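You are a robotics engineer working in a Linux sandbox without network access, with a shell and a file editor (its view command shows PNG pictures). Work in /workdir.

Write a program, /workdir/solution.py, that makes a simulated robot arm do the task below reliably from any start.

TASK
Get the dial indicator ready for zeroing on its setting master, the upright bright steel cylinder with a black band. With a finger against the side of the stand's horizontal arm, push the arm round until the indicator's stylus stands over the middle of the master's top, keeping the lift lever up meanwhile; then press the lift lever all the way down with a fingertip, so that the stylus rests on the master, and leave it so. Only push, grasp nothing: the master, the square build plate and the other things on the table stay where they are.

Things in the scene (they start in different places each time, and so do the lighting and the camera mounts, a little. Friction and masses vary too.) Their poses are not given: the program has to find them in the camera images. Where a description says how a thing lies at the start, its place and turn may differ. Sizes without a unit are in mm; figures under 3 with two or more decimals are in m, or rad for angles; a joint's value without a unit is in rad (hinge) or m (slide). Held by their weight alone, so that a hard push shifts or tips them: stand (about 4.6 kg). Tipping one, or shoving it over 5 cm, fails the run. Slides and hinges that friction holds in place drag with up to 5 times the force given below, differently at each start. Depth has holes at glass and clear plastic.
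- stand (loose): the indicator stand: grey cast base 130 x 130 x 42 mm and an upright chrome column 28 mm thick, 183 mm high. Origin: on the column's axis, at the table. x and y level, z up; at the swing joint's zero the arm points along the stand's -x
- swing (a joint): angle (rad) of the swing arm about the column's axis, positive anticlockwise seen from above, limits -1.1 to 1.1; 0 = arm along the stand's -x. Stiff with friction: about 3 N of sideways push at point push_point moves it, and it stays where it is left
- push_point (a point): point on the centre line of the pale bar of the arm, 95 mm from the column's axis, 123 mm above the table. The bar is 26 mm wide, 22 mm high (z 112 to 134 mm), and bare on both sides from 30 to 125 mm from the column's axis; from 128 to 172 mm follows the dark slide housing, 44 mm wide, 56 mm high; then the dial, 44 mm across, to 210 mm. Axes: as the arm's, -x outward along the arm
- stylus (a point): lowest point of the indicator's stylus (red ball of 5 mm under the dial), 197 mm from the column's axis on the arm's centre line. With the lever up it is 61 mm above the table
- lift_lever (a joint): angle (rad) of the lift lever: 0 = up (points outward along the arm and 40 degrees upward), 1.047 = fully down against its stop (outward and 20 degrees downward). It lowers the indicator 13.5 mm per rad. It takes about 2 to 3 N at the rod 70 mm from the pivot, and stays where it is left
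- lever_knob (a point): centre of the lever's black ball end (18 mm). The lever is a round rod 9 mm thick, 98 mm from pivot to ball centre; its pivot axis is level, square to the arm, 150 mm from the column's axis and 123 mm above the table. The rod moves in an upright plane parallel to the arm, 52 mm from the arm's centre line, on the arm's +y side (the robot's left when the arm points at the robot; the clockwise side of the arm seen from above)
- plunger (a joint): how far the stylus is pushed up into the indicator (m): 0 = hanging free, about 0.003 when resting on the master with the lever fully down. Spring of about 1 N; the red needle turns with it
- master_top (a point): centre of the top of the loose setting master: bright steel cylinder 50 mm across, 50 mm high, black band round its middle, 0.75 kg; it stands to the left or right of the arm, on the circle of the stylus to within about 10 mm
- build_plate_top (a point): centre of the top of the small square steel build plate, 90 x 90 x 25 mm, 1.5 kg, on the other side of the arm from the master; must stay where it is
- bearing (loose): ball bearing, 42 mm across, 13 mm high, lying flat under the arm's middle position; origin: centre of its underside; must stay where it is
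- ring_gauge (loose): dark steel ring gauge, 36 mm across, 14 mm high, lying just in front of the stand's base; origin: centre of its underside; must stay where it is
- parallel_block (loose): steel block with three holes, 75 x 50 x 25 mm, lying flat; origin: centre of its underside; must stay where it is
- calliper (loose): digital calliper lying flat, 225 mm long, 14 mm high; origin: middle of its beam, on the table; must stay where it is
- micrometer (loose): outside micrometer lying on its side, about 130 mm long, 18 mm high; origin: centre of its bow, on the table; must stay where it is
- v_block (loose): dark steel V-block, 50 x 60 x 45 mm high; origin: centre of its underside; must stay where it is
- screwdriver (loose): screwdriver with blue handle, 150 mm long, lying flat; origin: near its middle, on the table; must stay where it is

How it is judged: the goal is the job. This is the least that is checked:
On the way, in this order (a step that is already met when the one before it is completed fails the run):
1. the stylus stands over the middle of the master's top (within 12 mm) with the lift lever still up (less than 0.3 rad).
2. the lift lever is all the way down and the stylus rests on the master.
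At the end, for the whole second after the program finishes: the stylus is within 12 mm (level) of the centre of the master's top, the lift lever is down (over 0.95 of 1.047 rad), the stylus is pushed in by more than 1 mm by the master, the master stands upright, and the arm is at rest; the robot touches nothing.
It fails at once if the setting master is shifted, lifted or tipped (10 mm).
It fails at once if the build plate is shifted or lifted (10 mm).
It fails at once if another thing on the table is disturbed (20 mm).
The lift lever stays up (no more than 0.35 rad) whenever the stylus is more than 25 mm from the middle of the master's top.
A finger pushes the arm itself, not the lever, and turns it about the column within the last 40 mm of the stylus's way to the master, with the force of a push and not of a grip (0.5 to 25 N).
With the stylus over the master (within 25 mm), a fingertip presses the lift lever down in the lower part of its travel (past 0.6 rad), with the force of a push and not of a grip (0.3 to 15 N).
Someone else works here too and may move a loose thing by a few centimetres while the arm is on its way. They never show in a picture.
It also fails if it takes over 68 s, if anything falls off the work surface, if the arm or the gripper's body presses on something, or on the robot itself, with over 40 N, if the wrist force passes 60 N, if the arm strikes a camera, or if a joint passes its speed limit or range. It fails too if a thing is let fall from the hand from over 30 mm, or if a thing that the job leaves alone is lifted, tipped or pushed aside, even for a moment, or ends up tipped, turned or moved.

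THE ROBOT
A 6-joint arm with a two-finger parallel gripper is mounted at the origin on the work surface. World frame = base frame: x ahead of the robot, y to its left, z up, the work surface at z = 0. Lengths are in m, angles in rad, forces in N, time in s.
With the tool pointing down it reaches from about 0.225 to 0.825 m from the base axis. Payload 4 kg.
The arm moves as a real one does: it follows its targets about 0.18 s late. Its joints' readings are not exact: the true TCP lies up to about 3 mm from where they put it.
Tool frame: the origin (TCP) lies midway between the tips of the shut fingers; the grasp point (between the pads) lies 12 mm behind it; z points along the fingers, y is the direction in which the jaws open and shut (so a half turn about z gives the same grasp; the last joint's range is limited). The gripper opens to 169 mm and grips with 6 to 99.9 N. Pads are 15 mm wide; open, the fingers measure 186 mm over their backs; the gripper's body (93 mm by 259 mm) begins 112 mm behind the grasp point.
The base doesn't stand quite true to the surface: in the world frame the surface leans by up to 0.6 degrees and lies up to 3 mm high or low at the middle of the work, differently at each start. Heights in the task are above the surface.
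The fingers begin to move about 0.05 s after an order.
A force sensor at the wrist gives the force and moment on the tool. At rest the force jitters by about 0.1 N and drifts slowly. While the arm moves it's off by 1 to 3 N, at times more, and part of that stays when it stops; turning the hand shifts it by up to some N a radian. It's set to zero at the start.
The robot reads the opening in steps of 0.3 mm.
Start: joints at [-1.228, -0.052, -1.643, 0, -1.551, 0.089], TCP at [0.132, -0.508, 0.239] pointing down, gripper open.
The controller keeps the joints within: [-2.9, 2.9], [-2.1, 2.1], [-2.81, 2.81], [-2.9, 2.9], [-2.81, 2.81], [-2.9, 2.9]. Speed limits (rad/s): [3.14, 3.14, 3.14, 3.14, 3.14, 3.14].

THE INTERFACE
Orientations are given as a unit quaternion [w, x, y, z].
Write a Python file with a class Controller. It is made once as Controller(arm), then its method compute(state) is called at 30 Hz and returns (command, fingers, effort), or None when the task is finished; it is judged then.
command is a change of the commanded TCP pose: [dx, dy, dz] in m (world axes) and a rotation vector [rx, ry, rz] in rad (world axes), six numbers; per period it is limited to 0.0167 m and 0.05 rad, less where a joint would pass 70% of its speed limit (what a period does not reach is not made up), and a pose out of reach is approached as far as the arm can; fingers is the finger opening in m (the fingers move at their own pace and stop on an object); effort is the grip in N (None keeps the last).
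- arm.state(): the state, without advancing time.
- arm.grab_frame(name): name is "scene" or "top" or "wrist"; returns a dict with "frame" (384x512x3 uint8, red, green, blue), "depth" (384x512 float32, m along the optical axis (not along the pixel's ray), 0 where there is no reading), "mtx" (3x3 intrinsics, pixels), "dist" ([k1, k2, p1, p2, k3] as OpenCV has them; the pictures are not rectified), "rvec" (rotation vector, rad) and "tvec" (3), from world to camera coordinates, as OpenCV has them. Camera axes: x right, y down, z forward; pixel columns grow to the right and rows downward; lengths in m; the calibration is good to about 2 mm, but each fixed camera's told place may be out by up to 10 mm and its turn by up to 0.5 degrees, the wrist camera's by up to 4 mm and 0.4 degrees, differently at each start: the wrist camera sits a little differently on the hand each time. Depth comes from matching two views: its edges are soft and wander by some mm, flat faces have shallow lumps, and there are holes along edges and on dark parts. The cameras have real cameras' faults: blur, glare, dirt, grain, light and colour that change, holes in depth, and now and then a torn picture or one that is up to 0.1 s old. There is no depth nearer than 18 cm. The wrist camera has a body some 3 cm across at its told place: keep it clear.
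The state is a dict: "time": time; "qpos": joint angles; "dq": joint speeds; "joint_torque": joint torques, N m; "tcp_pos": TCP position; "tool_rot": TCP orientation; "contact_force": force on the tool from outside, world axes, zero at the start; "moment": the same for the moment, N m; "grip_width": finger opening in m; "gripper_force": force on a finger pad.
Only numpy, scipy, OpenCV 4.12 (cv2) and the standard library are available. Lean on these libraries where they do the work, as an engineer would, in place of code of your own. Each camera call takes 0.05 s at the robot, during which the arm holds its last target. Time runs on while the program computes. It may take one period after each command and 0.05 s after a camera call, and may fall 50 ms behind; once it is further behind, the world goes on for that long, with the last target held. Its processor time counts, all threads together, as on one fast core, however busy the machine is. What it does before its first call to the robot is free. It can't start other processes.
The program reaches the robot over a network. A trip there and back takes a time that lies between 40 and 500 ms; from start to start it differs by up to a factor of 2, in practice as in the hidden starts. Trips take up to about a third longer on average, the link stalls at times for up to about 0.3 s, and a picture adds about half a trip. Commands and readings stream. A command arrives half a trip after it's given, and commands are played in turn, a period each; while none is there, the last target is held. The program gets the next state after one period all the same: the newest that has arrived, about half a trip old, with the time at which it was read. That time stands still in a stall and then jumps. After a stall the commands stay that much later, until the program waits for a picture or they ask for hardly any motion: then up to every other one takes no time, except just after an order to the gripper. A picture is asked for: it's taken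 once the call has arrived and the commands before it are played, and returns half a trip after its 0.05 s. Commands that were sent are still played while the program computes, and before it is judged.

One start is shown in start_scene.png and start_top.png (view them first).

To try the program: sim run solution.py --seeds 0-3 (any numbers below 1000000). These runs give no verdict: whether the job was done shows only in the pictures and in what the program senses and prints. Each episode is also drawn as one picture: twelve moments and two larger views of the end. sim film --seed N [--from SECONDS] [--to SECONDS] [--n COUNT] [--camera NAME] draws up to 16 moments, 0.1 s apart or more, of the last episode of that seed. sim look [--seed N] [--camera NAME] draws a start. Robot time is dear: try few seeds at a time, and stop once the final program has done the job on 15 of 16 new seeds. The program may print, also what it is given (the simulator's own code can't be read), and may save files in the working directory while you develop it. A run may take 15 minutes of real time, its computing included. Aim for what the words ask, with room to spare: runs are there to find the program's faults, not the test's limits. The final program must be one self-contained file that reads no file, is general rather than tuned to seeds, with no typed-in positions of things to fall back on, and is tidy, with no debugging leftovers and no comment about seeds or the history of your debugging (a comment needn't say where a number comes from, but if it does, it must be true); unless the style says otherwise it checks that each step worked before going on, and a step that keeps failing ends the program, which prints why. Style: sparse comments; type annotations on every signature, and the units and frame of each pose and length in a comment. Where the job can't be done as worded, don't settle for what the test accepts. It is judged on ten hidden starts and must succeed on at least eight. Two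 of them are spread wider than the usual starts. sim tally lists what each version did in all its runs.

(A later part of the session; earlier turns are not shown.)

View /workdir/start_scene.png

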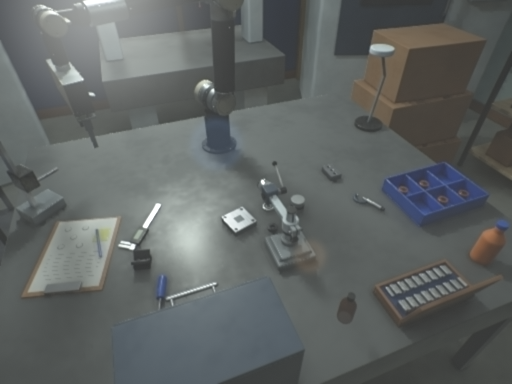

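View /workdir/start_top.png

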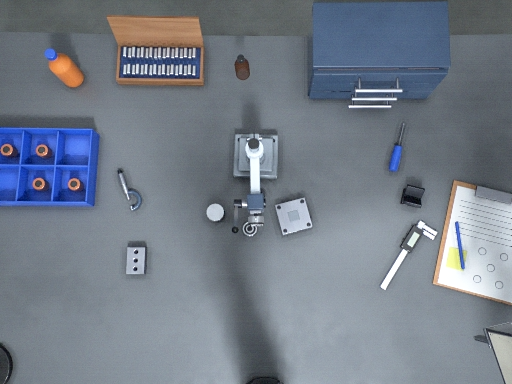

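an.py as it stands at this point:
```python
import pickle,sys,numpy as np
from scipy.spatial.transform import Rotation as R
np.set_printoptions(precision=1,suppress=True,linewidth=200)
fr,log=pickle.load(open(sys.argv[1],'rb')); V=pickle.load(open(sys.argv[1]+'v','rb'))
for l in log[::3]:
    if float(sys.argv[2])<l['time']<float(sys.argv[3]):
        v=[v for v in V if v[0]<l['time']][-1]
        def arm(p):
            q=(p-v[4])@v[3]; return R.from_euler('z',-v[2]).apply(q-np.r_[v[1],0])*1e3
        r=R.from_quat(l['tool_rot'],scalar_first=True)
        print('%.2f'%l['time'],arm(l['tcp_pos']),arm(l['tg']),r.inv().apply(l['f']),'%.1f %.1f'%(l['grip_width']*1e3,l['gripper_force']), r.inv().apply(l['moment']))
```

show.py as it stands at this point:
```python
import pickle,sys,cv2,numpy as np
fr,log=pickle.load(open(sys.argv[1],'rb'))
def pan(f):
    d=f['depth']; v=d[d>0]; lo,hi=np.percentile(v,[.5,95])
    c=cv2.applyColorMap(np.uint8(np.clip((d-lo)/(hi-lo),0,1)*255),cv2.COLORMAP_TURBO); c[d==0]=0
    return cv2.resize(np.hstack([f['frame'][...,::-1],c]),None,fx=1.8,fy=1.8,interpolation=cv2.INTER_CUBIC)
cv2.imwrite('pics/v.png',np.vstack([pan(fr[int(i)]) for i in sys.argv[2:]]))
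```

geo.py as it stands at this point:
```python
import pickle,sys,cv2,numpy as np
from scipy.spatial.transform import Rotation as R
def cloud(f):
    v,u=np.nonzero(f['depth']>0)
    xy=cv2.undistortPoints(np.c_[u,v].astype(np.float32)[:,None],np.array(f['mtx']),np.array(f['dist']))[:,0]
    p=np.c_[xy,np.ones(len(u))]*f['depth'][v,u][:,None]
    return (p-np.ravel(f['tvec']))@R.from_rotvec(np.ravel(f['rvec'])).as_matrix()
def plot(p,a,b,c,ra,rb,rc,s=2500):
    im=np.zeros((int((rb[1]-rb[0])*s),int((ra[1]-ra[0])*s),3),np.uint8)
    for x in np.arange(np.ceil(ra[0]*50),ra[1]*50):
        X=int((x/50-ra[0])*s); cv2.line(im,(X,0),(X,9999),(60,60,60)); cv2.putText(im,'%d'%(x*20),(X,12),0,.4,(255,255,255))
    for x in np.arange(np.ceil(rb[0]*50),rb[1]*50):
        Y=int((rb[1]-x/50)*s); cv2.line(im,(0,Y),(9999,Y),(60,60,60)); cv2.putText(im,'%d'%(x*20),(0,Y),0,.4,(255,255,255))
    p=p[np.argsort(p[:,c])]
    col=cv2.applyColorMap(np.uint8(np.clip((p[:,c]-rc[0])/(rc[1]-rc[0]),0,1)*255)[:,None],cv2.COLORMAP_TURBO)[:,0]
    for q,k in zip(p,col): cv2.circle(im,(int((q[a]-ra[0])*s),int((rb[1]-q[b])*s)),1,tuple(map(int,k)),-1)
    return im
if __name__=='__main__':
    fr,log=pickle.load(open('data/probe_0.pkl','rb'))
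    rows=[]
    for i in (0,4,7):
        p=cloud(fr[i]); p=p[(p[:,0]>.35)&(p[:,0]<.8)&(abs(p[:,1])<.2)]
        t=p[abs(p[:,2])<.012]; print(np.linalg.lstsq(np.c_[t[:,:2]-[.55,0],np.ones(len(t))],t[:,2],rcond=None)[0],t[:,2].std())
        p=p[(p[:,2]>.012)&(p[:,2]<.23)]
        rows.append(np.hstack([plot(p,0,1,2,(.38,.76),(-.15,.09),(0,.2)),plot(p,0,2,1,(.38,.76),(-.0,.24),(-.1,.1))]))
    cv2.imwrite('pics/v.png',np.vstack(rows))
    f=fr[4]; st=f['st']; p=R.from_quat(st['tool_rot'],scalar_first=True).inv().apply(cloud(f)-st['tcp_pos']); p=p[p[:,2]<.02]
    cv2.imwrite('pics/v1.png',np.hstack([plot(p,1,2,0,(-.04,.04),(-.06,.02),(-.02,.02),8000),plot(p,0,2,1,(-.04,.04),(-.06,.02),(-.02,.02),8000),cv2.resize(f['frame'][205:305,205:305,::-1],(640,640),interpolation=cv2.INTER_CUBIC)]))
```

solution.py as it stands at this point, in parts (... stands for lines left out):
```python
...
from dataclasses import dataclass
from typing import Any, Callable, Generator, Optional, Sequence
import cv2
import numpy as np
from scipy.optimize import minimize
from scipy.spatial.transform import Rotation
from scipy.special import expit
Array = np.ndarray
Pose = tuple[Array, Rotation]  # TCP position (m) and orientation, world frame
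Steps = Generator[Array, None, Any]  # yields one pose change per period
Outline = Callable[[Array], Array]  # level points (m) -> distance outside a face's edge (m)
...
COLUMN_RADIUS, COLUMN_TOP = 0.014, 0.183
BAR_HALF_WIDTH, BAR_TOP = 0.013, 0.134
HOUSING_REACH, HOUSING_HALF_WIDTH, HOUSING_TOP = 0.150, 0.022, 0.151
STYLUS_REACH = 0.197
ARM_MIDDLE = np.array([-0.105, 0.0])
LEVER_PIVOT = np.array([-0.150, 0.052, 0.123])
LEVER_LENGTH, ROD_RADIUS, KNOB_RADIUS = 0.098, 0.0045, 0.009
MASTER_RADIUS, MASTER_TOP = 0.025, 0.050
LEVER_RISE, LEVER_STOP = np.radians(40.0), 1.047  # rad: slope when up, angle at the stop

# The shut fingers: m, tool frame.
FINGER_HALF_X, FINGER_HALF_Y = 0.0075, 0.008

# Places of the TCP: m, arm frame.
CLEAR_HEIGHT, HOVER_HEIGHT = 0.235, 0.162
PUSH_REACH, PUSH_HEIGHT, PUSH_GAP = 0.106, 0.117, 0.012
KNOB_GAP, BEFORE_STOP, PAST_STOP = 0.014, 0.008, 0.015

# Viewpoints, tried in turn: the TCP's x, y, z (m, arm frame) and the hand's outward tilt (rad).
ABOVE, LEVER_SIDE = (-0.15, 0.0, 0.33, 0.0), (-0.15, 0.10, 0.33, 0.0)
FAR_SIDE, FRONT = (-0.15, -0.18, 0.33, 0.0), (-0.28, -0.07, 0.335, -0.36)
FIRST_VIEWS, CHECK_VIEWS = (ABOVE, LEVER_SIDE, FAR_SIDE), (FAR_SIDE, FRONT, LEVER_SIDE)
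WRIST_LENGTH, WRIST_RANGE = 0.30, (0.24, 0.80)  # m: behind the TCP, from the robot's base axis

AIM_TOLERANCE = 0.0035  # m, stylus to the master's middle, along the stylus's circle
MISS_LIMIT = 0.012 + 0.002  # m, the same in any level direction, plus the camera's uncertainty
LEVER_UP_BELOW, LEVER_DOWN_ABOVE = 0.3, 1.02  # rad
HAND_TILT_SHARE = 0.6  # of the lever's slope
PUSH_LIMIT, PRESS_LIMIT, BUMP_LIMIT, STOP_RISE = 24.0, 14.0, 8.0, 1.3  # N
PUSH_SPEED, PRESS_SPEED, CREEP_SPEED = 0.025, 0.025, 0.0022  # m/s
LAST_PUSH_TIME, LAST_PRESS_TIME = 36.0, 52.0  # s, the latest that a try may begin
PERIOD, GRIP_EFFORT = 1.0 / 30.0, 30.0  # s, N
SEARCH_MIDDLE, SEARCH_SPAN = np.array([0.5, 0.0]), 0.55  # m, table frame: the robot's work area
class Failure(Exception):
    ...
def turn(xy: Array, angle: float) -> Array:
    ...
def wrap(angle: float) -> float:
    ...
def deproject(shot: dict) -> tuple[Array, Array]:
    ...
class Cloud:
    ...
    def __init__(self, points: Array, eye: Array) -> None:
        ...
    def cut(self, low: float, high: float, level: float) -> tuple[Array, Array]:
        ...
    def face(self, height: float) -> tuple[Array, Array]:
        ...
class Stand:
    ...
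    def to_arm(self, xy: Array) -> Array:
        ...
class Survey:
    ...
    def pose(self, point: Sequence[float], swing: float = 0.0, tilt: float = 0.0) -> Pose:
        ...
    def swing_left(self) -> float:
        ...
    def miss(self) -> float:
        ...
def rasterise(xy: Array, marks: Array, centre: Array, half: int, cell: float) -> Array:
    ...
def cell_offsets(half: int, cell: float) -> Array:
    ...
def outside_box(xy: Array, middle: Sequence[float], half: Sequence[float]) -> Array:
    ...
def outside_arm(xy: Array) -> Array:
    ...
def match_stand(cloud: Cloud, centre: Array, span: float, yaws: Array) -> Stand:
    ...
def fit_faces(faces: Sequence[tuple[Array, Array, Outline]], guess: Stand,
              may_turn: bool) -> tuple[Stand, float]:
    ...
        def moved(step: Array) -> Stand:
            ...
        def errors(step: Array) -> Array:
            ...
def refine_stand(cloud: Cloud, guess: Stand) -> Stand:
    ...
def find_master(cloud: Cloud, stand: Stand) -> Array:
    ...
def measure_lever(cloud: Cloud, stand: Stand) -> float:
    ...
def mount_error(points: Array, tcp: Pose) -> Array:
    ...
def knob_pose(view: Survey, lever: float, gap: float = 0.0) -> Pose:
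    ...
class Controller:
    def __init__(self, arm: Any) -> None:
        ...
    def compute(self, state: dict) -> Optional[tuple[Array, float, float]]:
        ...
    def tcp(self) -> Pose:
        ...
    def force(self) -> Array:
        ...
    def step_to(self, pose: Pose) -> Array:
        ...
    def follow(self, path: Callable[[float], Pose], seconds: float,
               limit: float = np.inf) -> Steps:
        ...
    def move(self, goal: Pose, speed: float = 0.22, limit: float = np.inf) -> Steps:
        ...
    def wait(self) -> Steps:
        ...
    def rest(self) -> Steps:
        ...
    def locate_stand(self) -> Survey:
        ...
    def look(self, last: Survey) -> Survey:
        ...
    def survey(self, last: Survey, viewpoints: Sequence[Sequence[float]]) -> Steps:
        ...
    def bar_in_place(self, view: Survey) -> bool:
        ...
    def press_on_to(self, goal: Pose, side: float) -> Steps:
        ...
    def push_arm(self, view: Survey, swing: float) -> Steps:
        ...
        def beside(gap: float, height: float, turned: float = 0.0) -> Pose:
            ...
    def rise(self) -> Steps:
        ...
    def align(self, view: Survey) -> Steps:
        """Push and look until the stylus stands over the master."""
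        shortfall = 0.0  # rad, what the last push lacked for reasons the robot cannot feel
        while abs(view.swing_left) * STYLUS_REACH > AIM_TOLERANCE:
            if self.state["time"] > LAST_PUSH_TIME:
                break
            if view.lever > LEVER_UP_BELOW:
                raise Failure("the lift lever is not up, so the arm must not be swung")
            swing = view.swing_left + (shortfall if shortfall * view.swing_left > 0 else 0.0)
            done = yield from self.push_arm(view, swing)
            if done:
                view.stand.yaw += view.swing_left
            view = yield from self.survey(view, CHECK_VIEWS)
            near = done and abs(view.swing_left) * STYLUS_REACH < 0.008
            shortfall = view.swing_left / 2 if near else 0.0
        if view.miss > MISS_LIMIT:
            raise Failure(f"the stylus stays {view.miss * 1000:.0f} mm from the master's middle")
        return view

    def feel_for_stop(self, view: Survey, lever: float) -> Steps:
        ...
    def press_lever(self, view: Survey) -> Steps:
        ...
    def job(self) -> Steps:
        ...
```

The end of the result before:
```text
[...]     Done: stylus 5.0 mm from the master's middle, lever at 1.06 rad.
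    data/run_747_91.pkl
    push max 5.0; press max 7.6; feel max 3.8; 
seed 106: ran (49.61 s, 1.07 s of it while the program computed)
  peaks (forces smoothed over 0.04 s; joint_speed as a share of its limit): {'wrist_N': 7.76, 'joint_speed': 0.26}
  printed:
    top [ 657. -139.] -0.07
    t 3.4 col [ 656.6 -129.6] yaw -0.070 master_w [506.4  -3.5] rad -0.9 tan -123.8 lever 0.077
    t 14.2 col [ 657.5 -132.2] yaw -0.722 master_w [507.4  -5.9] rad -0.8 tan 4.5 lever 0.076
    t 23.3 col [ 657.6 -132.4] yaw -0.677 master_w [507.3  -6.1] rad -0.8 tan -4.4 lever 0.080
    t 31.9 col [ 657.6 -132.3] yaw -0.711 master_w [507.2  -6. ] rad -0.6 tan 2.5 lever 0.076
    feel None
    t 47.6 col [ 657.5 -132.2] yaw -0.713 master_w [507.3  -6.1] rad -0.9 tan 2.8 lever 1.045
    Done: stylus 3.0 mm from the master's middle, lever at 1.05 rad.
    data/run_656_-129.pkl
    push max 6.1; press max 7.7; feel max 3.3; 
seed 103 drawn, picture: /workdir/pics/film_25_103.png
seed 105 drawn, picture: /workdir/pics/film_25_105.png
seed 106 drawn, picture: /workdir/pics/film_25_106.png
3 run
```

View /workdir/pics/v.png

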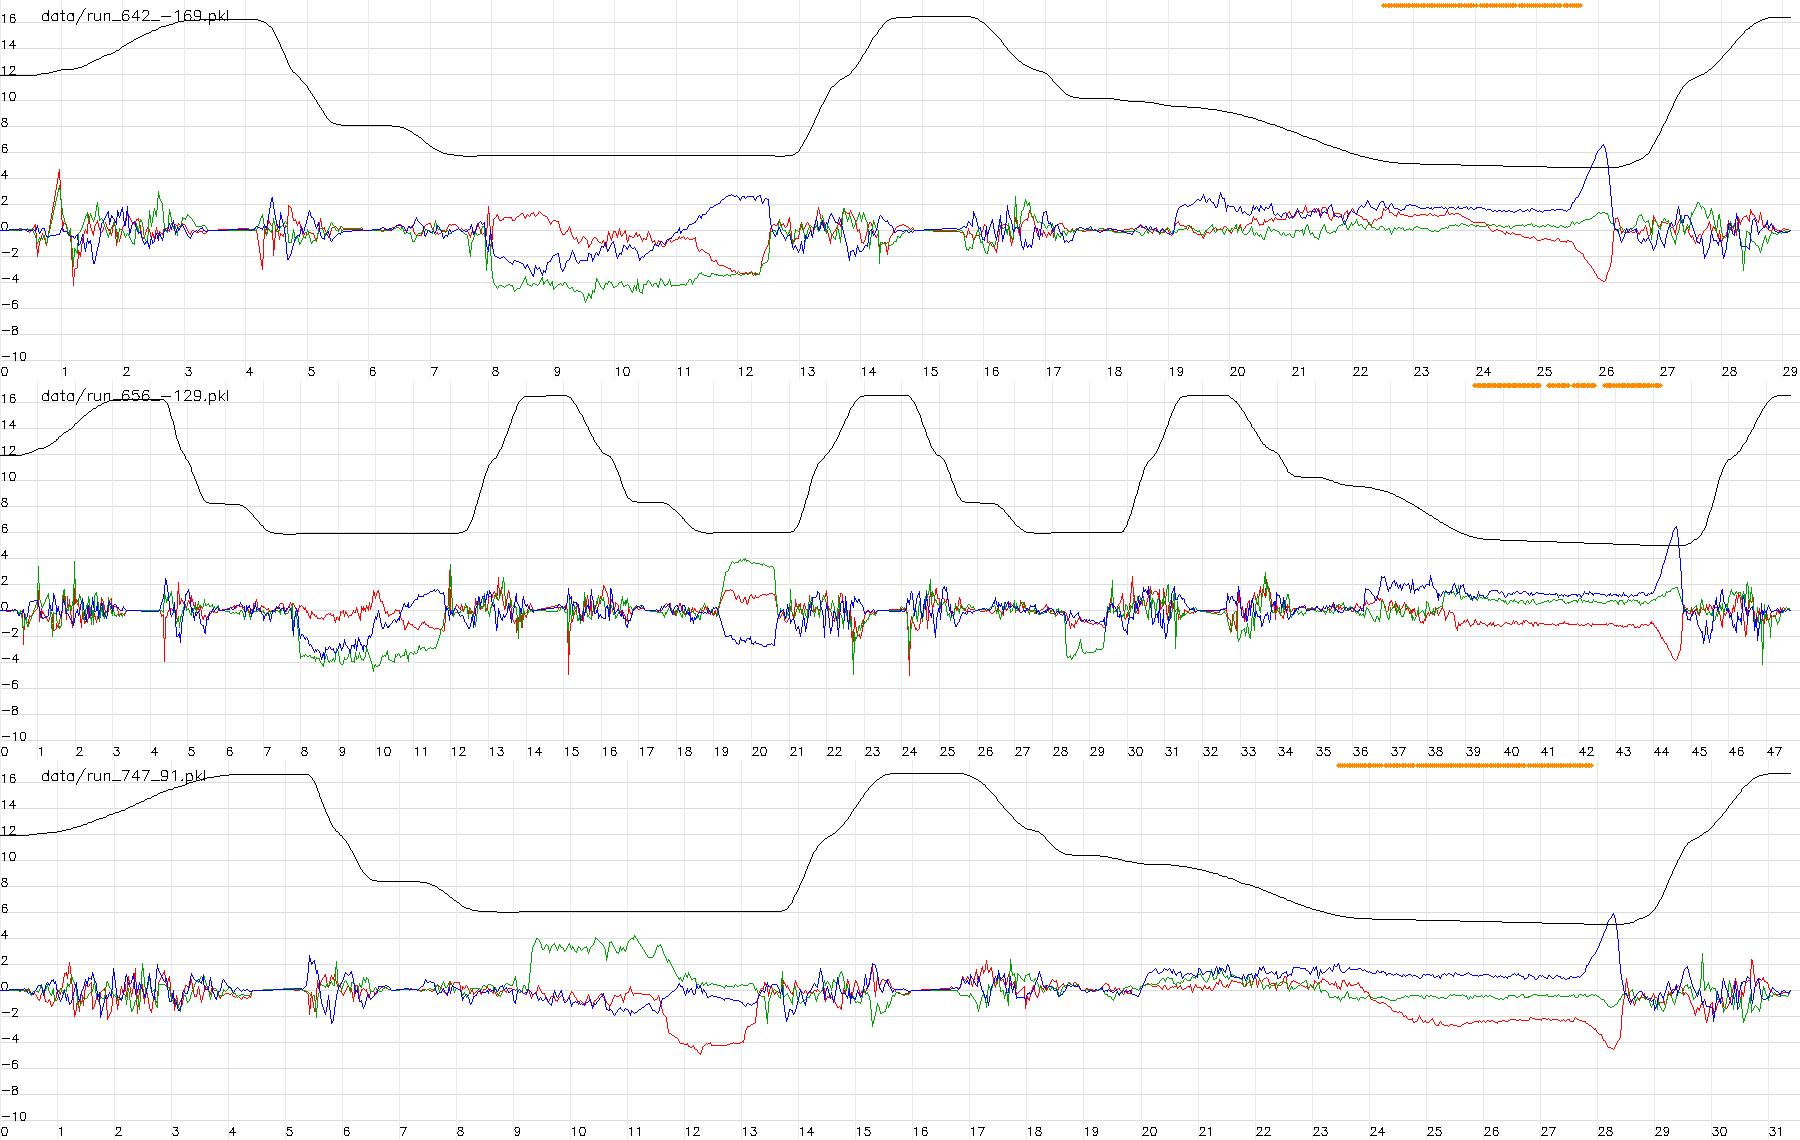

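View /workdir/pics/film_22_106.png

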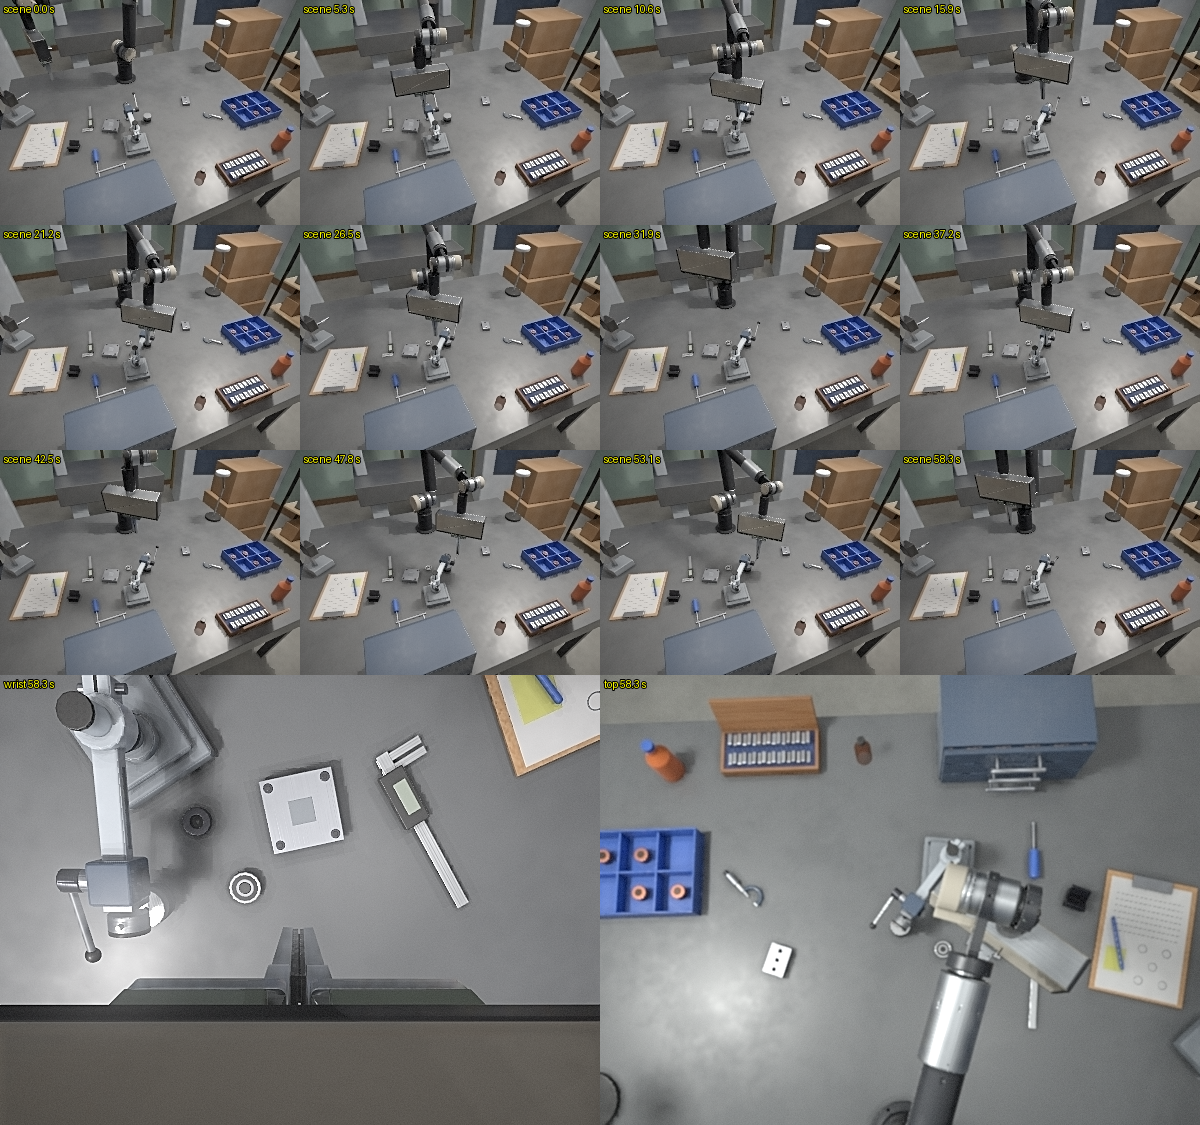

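```bash
cd /workdir; python3 an.py data/run_656_-129.pkl 18.3 21 | cut -c1-80; echo;  python3 an.py data/run_656_-129.pkl 27.4 29.8 | cut -c1-80; cat > lv.py <<'E'
import pickle,sys,numpy as np,solution as S,glob
for n in glob.glob('data/run*.pkl')+glob.glob('old/run*.pkl'):
    fr,log=pickle.load(open(n,'rb')); V=pickle.load(open(n+'v','rb')); W=[f for f in fr if f['name']=='wrist']; o=[]
    for v in V:
        i=[k for k,f in enumerate(W) if f['st']['time']>v[0]][0]; f=W[i:i+2]
        c=S.Cloud(np.vstack([S.deproject(g)[0] for g in f]),S.deproject(f[0])[1]); st=S.Stand(v[1],v[2])
        h=c.points[c.points[:,2]>.075]; x,y,z=(np.c_[st.to_arm(h[:,:2]),h[:,2]]-S.LEVER_PIVOT).T; a=np.hypot(x,z)
        r=(abs(y)<.012)&(x<0)&(a>.035)&(a<.085); o.append((int((r&(abs(y)<.003)).sum()),round(float(np.median(y[r]))*1e3,1)))
    print(n,o)
E
python3 lv.py
```

```text
18.31 [-106.1   32.8  129. ] [-106.    32.9  117. ] [-0.  -0.2  0.4] 0.5 0.0 [ 0
18.42 [-106.1   32.7  123. ] [-106.    31.9  117. ] [ 0.2 -0.1  0.6] 0.5 0.0 [-0
18.51 [-106.1   32.7  119.5] [-106.    29.9  117. ] [0.2 0.2 0.8] 0.5 0.0 [ 0. -
18.61 [-106.2   32.6  117.7] [-106.    27.4  117. ] [0.4 0.6 0.2] 0.5 0.0 [ 0. -
18.71 [-106.5   32.   116.4] [-106.    24.9  117. ] [-0.3 -0.1  0.3] 0.5 0.0 [ 0
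18.81 [-106.7   30.1  115.3] [-106.    22.7  117. ] [ 0.1 -0.2  0.3] 0.5 0.0 [ 0
18.91 [-106.6   27.8  115.4] [-106.    21.3  117. ] [-0.1  0.4  0.2] 0.5 0.0 [ 0
19.01 [-106.4   25.3  115.8] [-106.   21.  117.] [ 0.1  0.4 -0.1] 0.5 0.0 [ 0. -
19.10 [-106.2   23.3  116.2] [-106.1   20.6  117. ] [ 0.3  0.3 -0.1] 0.5 0.0 [ 0
19.10 [-106.2   23.3  116.2] [-106.2   20.   117. ] [ 0.3  0.3 -0.1] 0.5 0.0 [ 0
19.31 [-106.1   21.9  116.4] [-106.3   19.2  117. ] [-0.7 -3.1  2.1] 0.5 1.7 [ 0
19.42 [-106.1   21.5  116.4] [-106.5   18.4  117. ] [-1.  -3.4  2. ] 0.5 1.7 [ 0
19.50 [-106.1   21.2  116.4] [-106.6   17.8  117. ] [-1.3 -3.8  2.3] 0.5 1.8 [ 0
19.61 [-106.2   20.6  116.4] [-106.6   17.4  117. ] [-1.8 -3.3  2.6] 0.5 1.8 [ 1
19.71 [-106.4   19.8  116.5] [-106.7   17.4  117. ] [-2.  -3.4  2.1] 0.5 1.9 [ 1
19.80 [-106.5   19.1  116.5] [-106.7   17.4  117. ] [-1.7 -3.5  2.4] 0.5 1.9 [ 1
19.88 [-106.6   18.4  116.5] [-106.7   17.4  117. ] [-2.1 -3.2  2.2] 0.5 1.8 [ 1
19.99 [-106.6   17.7  116.6] [-106.7   17.4  117. ] [-1.4 -3.5  2.6] 0.5 1.8 [ 0
20.10 [-106.6   17.4  116.6] [-106.7   17.4  117. ] [-1.4 -3.5  2.5] 0.5 1.8 [ 0
20.21 [-106.6   17.3  116.6] [-106.7   17.4  117. ] [-1.5 -3.5  2.6] 0.5 1.8 [ 0
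20.30 [-106.6   17.3  116.6] [-106.7   17.5  117. ] [-1.3 -3.4  2.7] 0.5 1.8 [ 0
20.40 [-106.6   17.3  116.6] [-106.7   19.5  116.9] [-1.3 -3.4  2.8] 0.5 1.8 [ 0
20.50 [-106.6   17.3  116.6] [-106.8   22.7  116.8] [-1.2 -3.4  2.6] 0.5 1.8 [ 0
20.61 [-106.6   17.3  116.6] [-106.9   26.2  116.6] [-1.1 -3.2  2.7] 0.5 1.7 [ 0
20.72 [-106.7   17.4  116.7] [-107.    28.7  116.5] [-0.1  0.9  0.4] 0.5 0.0 [-0
20.80 [-106.7   18.8  116.8] [-107.    29.3  117.1] [-0.2  0.3  0.1] 0.5 0.0 [-0
20.91 [-106.2   22.5  116.7] [-107.    29.4  125. ] [-0.3  1.   0.6] 0.5 0.0 [-0

27.46 [-106.3  -32.1  116.8] [-106.   -25.2  117. ] [ 0.   0.1 -0.3] 0.5 0.0 [-0
27.56 [-107.1  -30.9  115.6] [-106.   -22.9  117. ] [ 0.2  0.2 -0.5] 0.5 0.0 [-0
27.64 [-107.7  -29.5  114.9] [-106.   -21.3  117. ] [-0.   0.5  0.1] 0.5 0.0 [-0
27.67 [-107.7  -28.8  114.9] [-106.  -21.  117.] [0.1 0.4 0.3] 0.5 0.0 [-0. -0. 
27.86 [-106.6  -23.7  115.9] [-106.1  -20.6  117. ] [ 0.3 -0.3  0.2] 0.5 0.0 [ 0
27.97 [-106.3  -22.3  116.3] [-106.2  -20.   117. ] [ 0.   0.3 -0.1] 0.5 0.0 [ 0
28.06 [-106.2  -21.5  116.4] [-106.3  -19.2  117. ] [-0.1  0.3  0.2] 0.5 0.4 [-0
28.16 [-106.1  -21.6  116.5] [-106.5  -18.5  117. ] [-0.2  0.1  0. ] 0.5 0.1 [-0
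28.26 [-106.2  -21.6  116.5] [-106.6  -17.8  117. ] [-0.2  0.2  0.4] 0.5 0.1 [-0
28.36 [-106.3  -21.6  116.6] [-106.6  -17.5  117. ] [1.  1.5 0.6] 0.5 0.4 [-0.3 
28.45 [-106.4  -21.5  116.6] [-106.6  -17.5  117. ] [1.6 3.4 0.6] 0.5 1.6 [-0.8 
28.56 [-106.5  -20.6  116.6] [-106.6  -17.5  117. ] [1.4 3.5 0.6] 0.5 1.6 [-0.8 
28.65 [-106.7  -19.5  116.6] [-106.6  -17.5  117. ] [1.3 3.1 0.4] 0.5 1.6 [-0.8 
28.75 [-106.9  -18.3  116.6] [-106.6  -17.5  117. ] [1.  2.1 0.7] 0.5 1.3 [-0.7 
28.86 [-106.9  -17.9  116.6] [-106.6  -17.5  117. ] [1.4 3.2 0.7] 0.5 1.5 [-0.8 
28.95 [-106.9  -17.8  116.5] [-106.6  -17.5  117. ] [1.4 3.1 0.9] 0.5 1.5 [-0.8 
29.06 [-106.9  -17.7  116.6] [-106.6  -17.6  117. ] [1.4 3.1 0.8] 0.5 1.5 [-0.8 
29.15 [-106.9  -17.7  116.5] [-106.8  -19.6  117. ] [1.3 3.1 1. ] 0.5 1.5 [-0.8 
29.23 [-106.9  -17.6  116.6] [-106.9  -23.   116.9] [1.2 3.  1. ] 0.5 1.6 [-0.8 
29.36 [-106.9  -17.6  116.6] [-107.1  -26.5  116.8] [0.8 3.1 0.9] 0.5 1.6 [-0.8 
29.46 [-106.7  -17.7  116.8] [-107.3  -29.1  116.7] [-0.5  0.1  0.1] 0.5 0.1 [-0
29.56 [-106.1  -18.3  117.1] [-107.3  -29.7  117.3] [ 0.8 -0.4 -0.4] 0.5 0.0 [ 0
29.64 [-106.7  -21.2  116.9] [-107.3  -29.5  125.3] [-0.1  0.2 -0.3] 0.5 0.0 [-0
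29.75 [-107.   -25.1  116.7] [-107.2  -29.3  140.6] [ 0.1 -0.1  0.5] 0.5 0.0 [-0
data/run_747_91.pkl [(26, -1.0), (598, -0.6), (445, -0.3)]
data/run_642_-169.pkl [(125, -0.9), (597, -1.1), (430, -0.8)]
data/run_656_-129.pkl [(246, -0.3), (657, -0.5), (659, -0.5), (645, -0.6), (394, -0.9)]
old/run_719_34.pkl [(167, -1.0), (356, -1.2), (389, -0.9)]
old/run_706_92.pkl [(142, -1.2), (608, -1.0), (398, -0.7)]
old/run_747_-6.pkl [(206, -0.8), (624, -0.7), (413, -0.7)]
old/run_709_93.pkl [(169, -1.1), (338, -0.6), (388, -0.7)]
old/run_707_8.pkl [(259, -0.8), (656, -0.3), (436, -0.5)]
old/run_723_-37.pkl [(165, -1.1), (618, -0.3), (651, -0.4), (427, -0.7)]
old/run_702_-11.pkl [(61, -1.0), (359, -0.8), (638, -0.4), (406, -0.5)]
old/run_664_76.pkl [(218, -0.5), (585, -0.9), (404, -0.1)]
old/run_678_40.pkl [(200, -0.7), (611, -0.9), (398, -0.8)]
old/run_663_65.pkl [(113, -1.3), (621, -0.4), (585, -0.7), (606, -0.3), (412, -0.2)]
old/run_726_1.pkl [(207, -0.8), (586, -0.3), (600, -0.3), (403, -0.1)]
```

```bash
cd /workdir; python3 - <<'E'
s=open('solution.py').read()
def rep(a,b):
    global s
    assert s.count(a)==1,a
    s=s.replace(a,b)
rep("0.0075, 0.008\n","0.0075, 0.0084\n"); rep("AIM_TOLERANCE = 0.0035","AIM_TOLERANCE = 0.004")
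rep("ABOVE, LEVER_SIDE = (-0.15, 0.0, 0.33, 0.0)","ABOVE, LEVER_SIDE = (-0.168, 0.0, 0.34, 0.0)")
rep("shortfall = 0.0  # rad, what the last push lacked for reasons the robot cannot feel","shortfall = 0.0  # rad, allowance for pushes that end short (+) or long (-)")
rep("""            swing = view.swing_left + (shortfall if shortfall * view.swing_left > 0 else 0.0)
            done = yield from self.push_arm(view, swing)
""","""            side = np.sign(view.swing_left)
            swing = side * max(abs(view.swing_left) + shortfall, abs(view.swing_left) / 3)
            done = yield from self.push_arm(view, swing)
""")
rep("""            near = done and abs(view.swing_left) * STYLUS_REACH < 0.008
            shortfall = view.swing_left / 2 if near else 0.0
""","""            if done and abs(view.swing_left) * STYLUS_REACH < 0.008:
                shortfall += side * view.swing_left / 2
""")
open('solution.py','w').write(s)
E
mv data/run* old; cat solution.py devtail.py > dev.py; sim run dev.py --seeds 105,106; sed -i "s/+glob.glob('old\/run\*.pkl')//" lv.py; python3 lv.py
```

```text
seed 105: ran (33.26 s, 0.61 s of it while the program computed)
  peaks (forces smoothed over 0.04 s; joint_speed as a share of its limit): {'wrist_N': 7.39, 'joint_speed': 0.44}
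  printed:
    top [761. 107.] 0.07
    t 4.4 col [747.2  91.8] yaw 0.062 master_w [601.5 -48.8] rad 5.5 tan 139.0 lever 0.055
    t 15.9 col [747.9  91.1] yaw 0.763 master_w [602.1 -48.8] rad 5.1 tan 0.3 lever 0.063
    feel None
    t 31.3 col [747.9  90.9] yaw 0.761 master_w [602.2 -48.7] rad 4.8 tan 0.6 lever 1.057
    Done: stylus 4.8 mm from the master's middle, lever at 1.06 rad.
    data/run_747_91.pkl
    push max 4.9; press max 7.5; feel max 3.9; 
seed 106: ran (31.89 s, 0.7 s of it while the program computed)
  peaks (forces smoothed over 0.04 s; joint_speed as a share of its limit): {'wrist_N': 6.68, 'joint_speed': 0.26}
  printed:
    top [ 657. -139.] -0.07
    t 3.3 col [ 655.7 -129.7] yaw -0.073 master_w [506.1  -3.6] rad -1.4 tan -123.5 lever 0.067
    t 14.3 col [ 657.5 -132.2] yaw -0.713 master_w [507.2  -6. ] rad -0.7 tan 3.0 lever 0.075
    feel None
    t 29.9 col [ 657.4 -132.4] yaw -0.717 master_w [507.3  -5.9] rad -0.8 tan 3.4 lever 1.043
    Done: stylus 3.5 mm from the master's middle, lever at 1.04 rad.
    data/run_655_-129.pkl
    push max 5.7; press max 6.6; feel max 3.2; 
seed 105 drawn, picture: /workdir/pics/film_27_105.png
seed 106 drawn, picture: /workdir/pics/film_27_106.png
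2 run
data/run_747_91.pkl [(190, -1.0), (617, -0.4), (431, -0.6)]
data/run_655_-129.pkl [(415, -1.1), (674, -0.5), (386, -1.2)]
```

```bash
cd /workdir; sim run solution.py --seeds 200-207 | grep -v -e printed -e drawn
```

```text
seed 200: ran (33.35 s, 0.44 s of it while the program computed)
  peaks (forces smoothed over 0.04 s; joint_speed as a share of its limit): {'wrist_N': 6.44, 'joint_speed': 0.27}
    Done: stylus 3.0 mm from the master's middle, lever at 1.06 rad.
seed 201: ran (33.13 s, 0.47 s of it while the program computed)
  peaks (forces smoothed over 0.04 s; joint_speed as a share of its limit): {'wrist_N': 7.3, 'joint_speed': 0.25}
    Done: stylus 2.8 mm from the master's middle, lever at 1.05 rad.
seed 202: ran (33.11 s, 0.55 s of it while the program computed)
  peaks (forces smoothed over 0.04 s; joint_speed as a share of its limit): {'wrist_N': 12.07, 'joint_speed': 0.36}
    Done: stylus 1.4 mm from the master's middle, lever at 1.06 rad.
seed 203: ran (31.0 s, 0.44 s of it while the program computed)
  peaks (forces smoothed over 0.04 s; joint_speed as a share of its limit): {'wrist_N': 7.1, 'joint_speed': 0.37}
    Done: stylus 0.8 mm from the master's middle, lever at 1.06 rad.
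seed 204: ran (33.57 s, 0.47 s of it while the program computed)
  peaks (forces smoothed over 0.04 s; joint_speed as a share of its limit): {'wrist_N': 10.29, 'joint_speed': 0.28}
    Done: stylus 1.4 mm from the master's middle, lever at 1.06 rad.
seed 205: ran (33.2 s, 0.4 s of it while the program computed)
  peaks (forces smoothed over 0.04 s; joint_speed as a share of its limit): {'wrist_N': 11.69, 'joint_speed': 0.23}
    Done: stylus 1.7 mm from the master's middle, lever at 1.06 rad.
seed 206: ran (32.54 s, 0.47 s of it while the program computed)
  peaks (forces smoothed over 0.04 s; joint_speed as a share of its limit): {'wrist_N': 10.33, 'joint_speed': 0.33}
    Done: stylus 1.0 mm from the master's middle, lever at 1.06 rad.
seed 207: ran (34.83 s, 0.45 s of it while the program computed)
  peaks (forces smoothed over 0.04 s; joint_speed as a share of its limit): {'wrist_N': 10.72, 'joint_speed': 0.33}
    Done: stylus 2.4 mm from the master's middle, lever at 1.06 rad.
8 run
```

```bash
cd /workdir; sim run solution.py --seeds 208-215 | grep -v -e printed -e drawn; sim tally; python3 - <<'E'
import cv2,glob,numpy as np
t=[];u=[]
for s in range(200,216):
    im=cv2.imread(glob.glob(f'pics/film_*_{s}.png')[-1]); c=im[675:1025,:450].copy(); cv2.putText(c,str(s),(380,20),0,.6,(0,255,255),2); t.append(c)
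    a=im[:225,:300][70:200,40:260]; b=im[450:675,900:][70:200,40:260]; u.append(np.hstack([a,b]))
cv2.imwrite('pics/v.png',np.vstack([np.hstack(t[i:i+4]) for i in range(0,16,4)]))
cv2.imwrite('pics/v1.png',cv2.resize(np.vstack([np.hstack(u[i:i+2]) for i in range(0,16,2)]),None,fx=1.8,fy=1.8,interpolation=cv2.INTER_CUBIC))
E
grep -n -i -e dev -e seed -e pickle -e 'open(' solution.py
```

View /workdir/pics/v.png

View /workdir/pics/v1.png

```text
seed 208: ran (33.77 s, 0.47 s of it while the program computed)
  peaks (forces smoothed over 0.04 s; joint_speed as a share of its limit): {'wrist_N': 8.9, 'joint_speed': 0.45}
    Done: stylus 6.3 mm from the master's middle, lever at 1.05 rad.
seed 209: ran (33.14 s, 0.52 s of it while the program computed)
  peaks (forces smoothed over 0.04 s; joint_speed as a share of its limit): {'wrist_N': 7.11, 'joint_speed': 0.25}
    Done: stylus 4.8 mm from the master's middle, lever at 1.05 rad.
seed 210: ran (33.89 s, 0.49 s of it while the program computed)
  peaks (forces smoothed over 0.04 s; joint_speed as a share of its limit): {'wrist_N': 8.64, 'joint_speed': 0.35}
    Done: stylus 1.3 mm from the master's middle, lever at 1.06 rad.
seed 211: ran (31.49 s, 0.51 s of it while the program computed)
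  peaks (forces smoothed over 0.04 s; joint_speed as a share of its limit): {'wrist_N': 5.98, 'joint_speed': 0.25}
    Done: stylus 8.5 mm from the master's middle, lever at 1.05 rad.
seed 212: ran (33.24 s, 0.4 s of it while the program computed)
  peaks (forces smoothed over 0.04 s; joint_speed as a share of its limit): {'wrist_N': 12.01, 'joint_speed': 0.32}
    Done: stylus 2.1 mm from the master's middle, lever at 1.07 rad.
seed 213: ran (31.23 s, 0.39 s of it while the program computed)
  peaks (forces smoothed over 0.04 s; joint_speed as a share of its limit): {'wrist_N': 6.18, 'joint_speed': 0.25}
    Done: stylus 6.1 mm from the master's middle, lever at 1.05 rad.
seed 214: ran (32.6 s, 0.4 s of it while the program computed)
  peaks (forces smoothed over 0.04 s; joint_speed as a share of its limit): {'wrist_N': 6.27, 'joint_speed': 0.43}
    Done: stylus 2.5 mm from the master's middle, lever at 1.05 rad.
seed 215: ran (33.33 s, 0.47 s of it while the program computed)
  peaks (forces smoothed over 0.04 s; joint_speed as a share of its limit): {'wrist_N': 9.06, 'joint_speed': 0.26}
    Done: stylus 1.0 mm from the master's middle, lever at 1.05 rad.
8 run
version 1, probe.py: 1 runs, on seeds 0; peak wrist force 1 N, highest fall 0 mm, largest shift of a thing to be left alone 0 mm
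version 2, dev.py: 2 runs, on seeds 0-1; peak wrist force 10 N, highest fall 0 mm, largest shift of a thing to be left alone 0 mm
version 3, dev.py: 4 runs, on seeds 2-5; peak wrist force 8 N, highest fall 0 mm, largest shift of a thing to be left alone 0 mm
version 4, dev.py: 3 runs, on seeds 5-7; peak wrist force 8 N, highest fall 0 mm, largest shift of a thing to be left alone 0 mm
version 5, dev.py: 2 runs, on seeds 5,8; peak wrist force 8 N, highest fall 0 mm, largest shift of a thing to be left alone 0 mm
version 6, dev.py: 1 runs, on seeds 9; peak wrist force 12 N, highest fall 0 mm, largest shift of a thing to be left alone 0 mm
version 7, dev2.py: 1 runs, on seeds 10; peak wrist force 8 N, highest fall 0 mm, largest shift of a thing to be left alone 0 mm
version 8, solution.py: 8 runs, on seeds 100-107; peak wrist force 12 N, highest fall 0 mm, largest shift of a thing to be left alone 0 mm
version 9, dev.py: 3 runs, on seeds 103,105-106; peak wrist force 8 N, highest fall 0 mm, largest shift of a thing to be left alone 0 mm
version 10, dev.py: 2 runs, on seeds 105-106; peak wrist force 7 N, highest fall 0 mm, largest shift of a thing to be left alone 0 mm
version 11, solution.py as it stands: 16 runs, on seeds 200-215; peak wrist force 12 N, highest fall 0 mm, largest shift of a thing to be left alone 0 mm
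```

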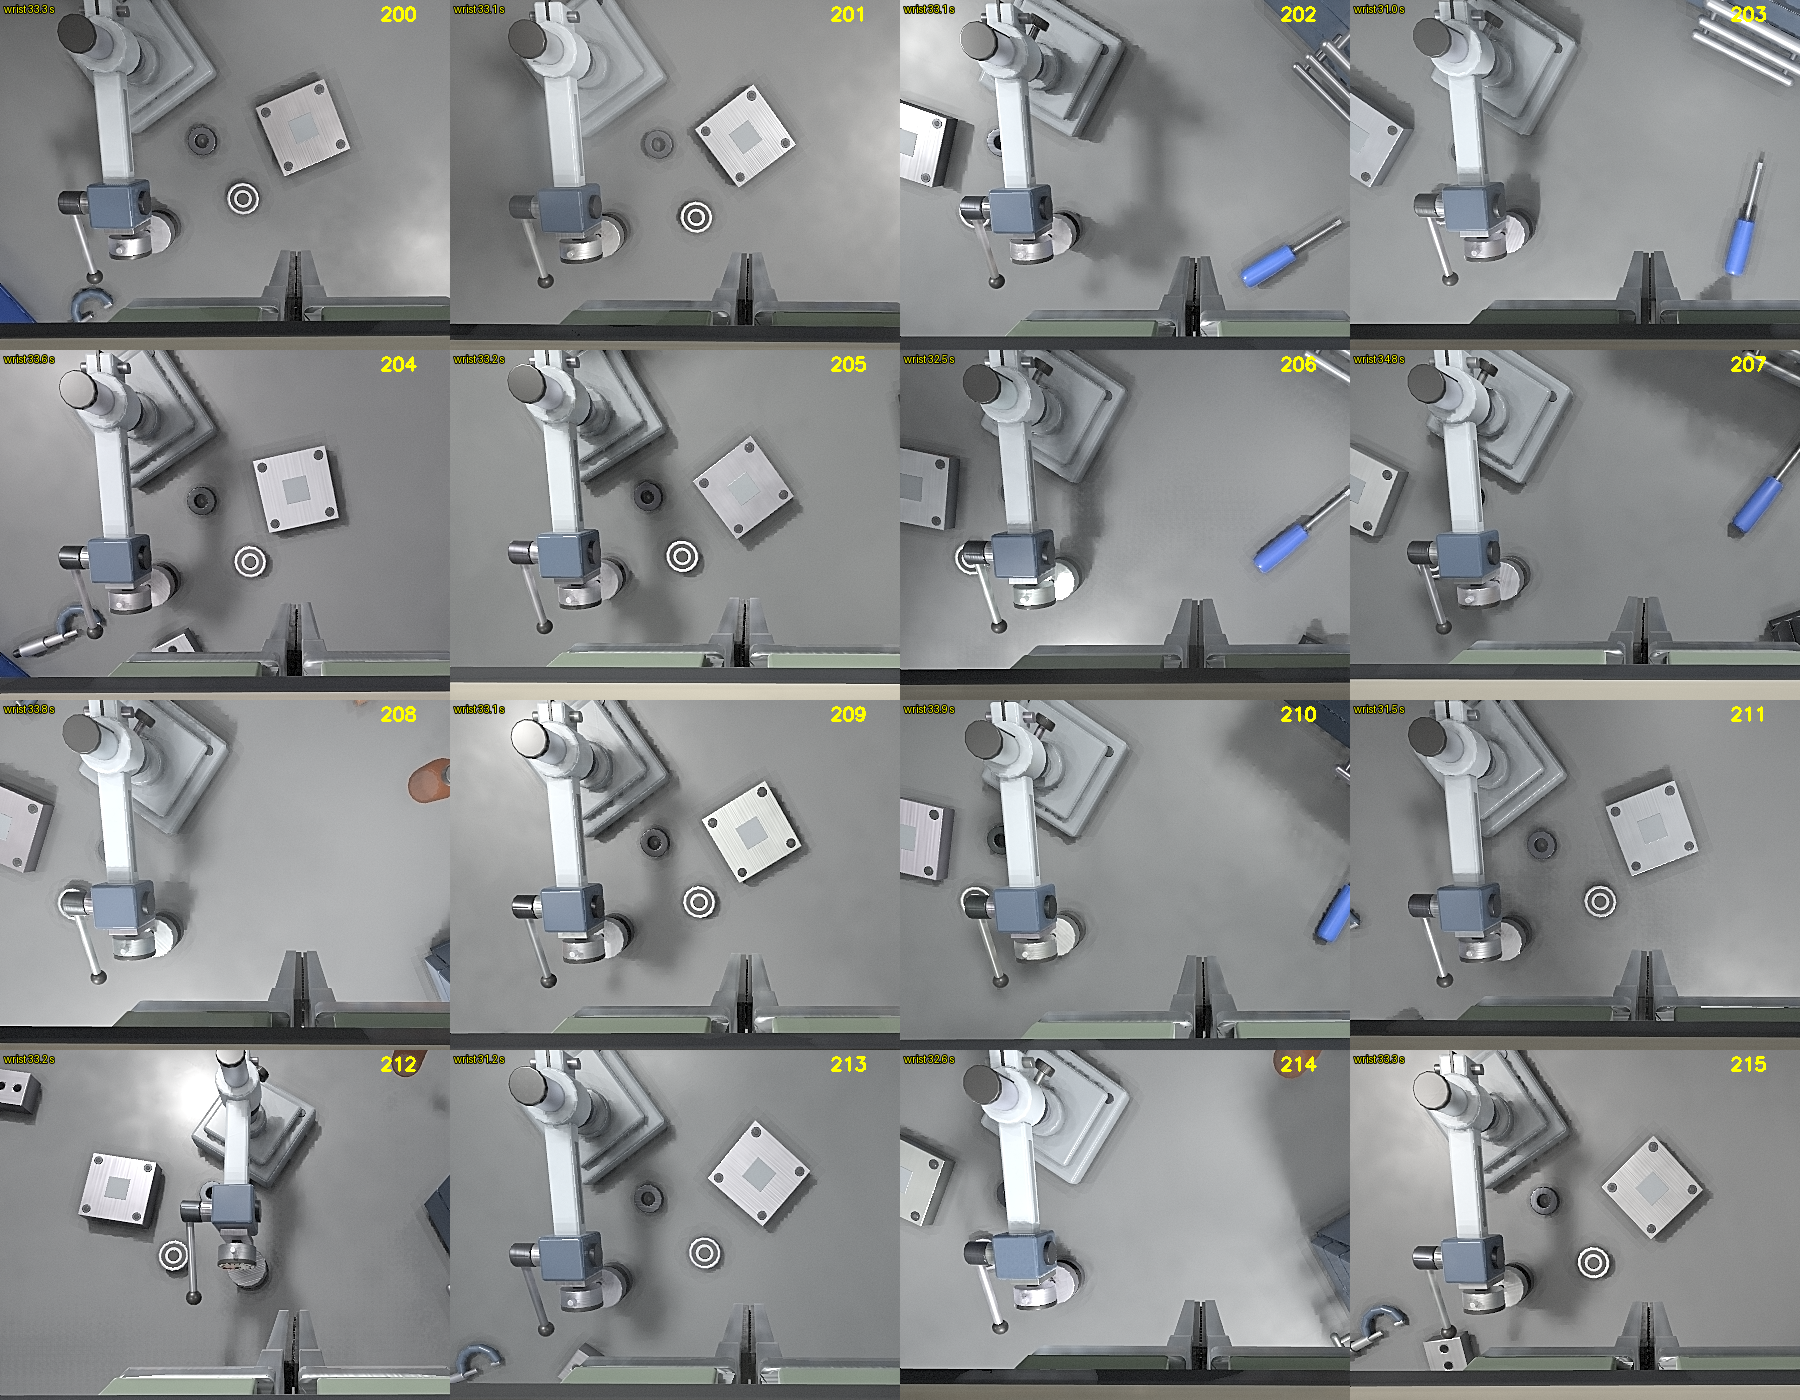

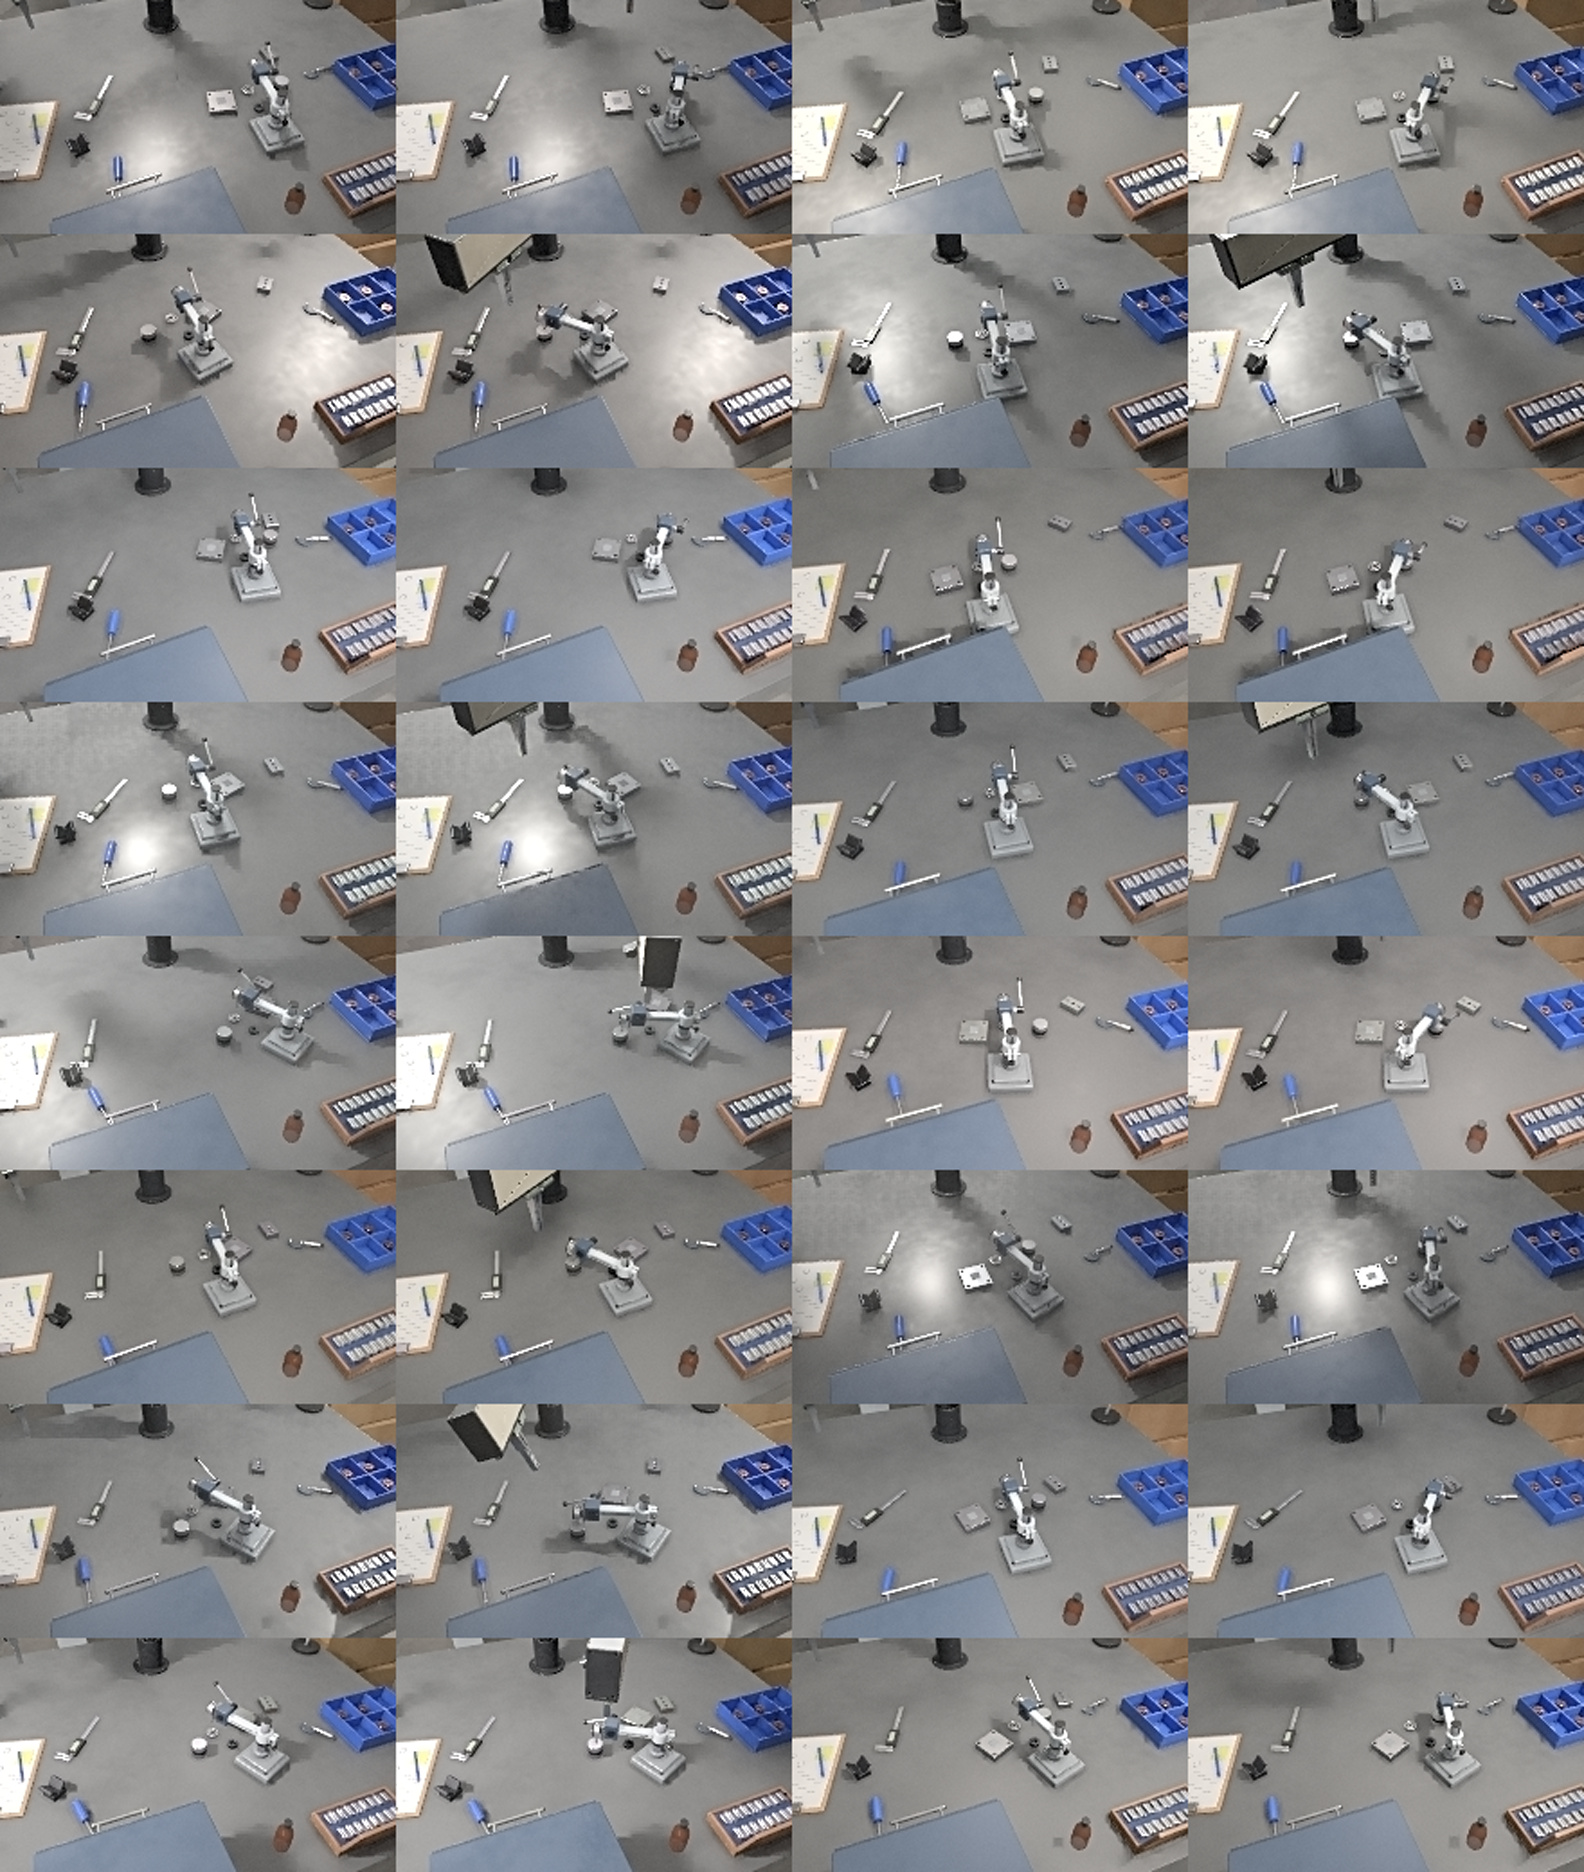

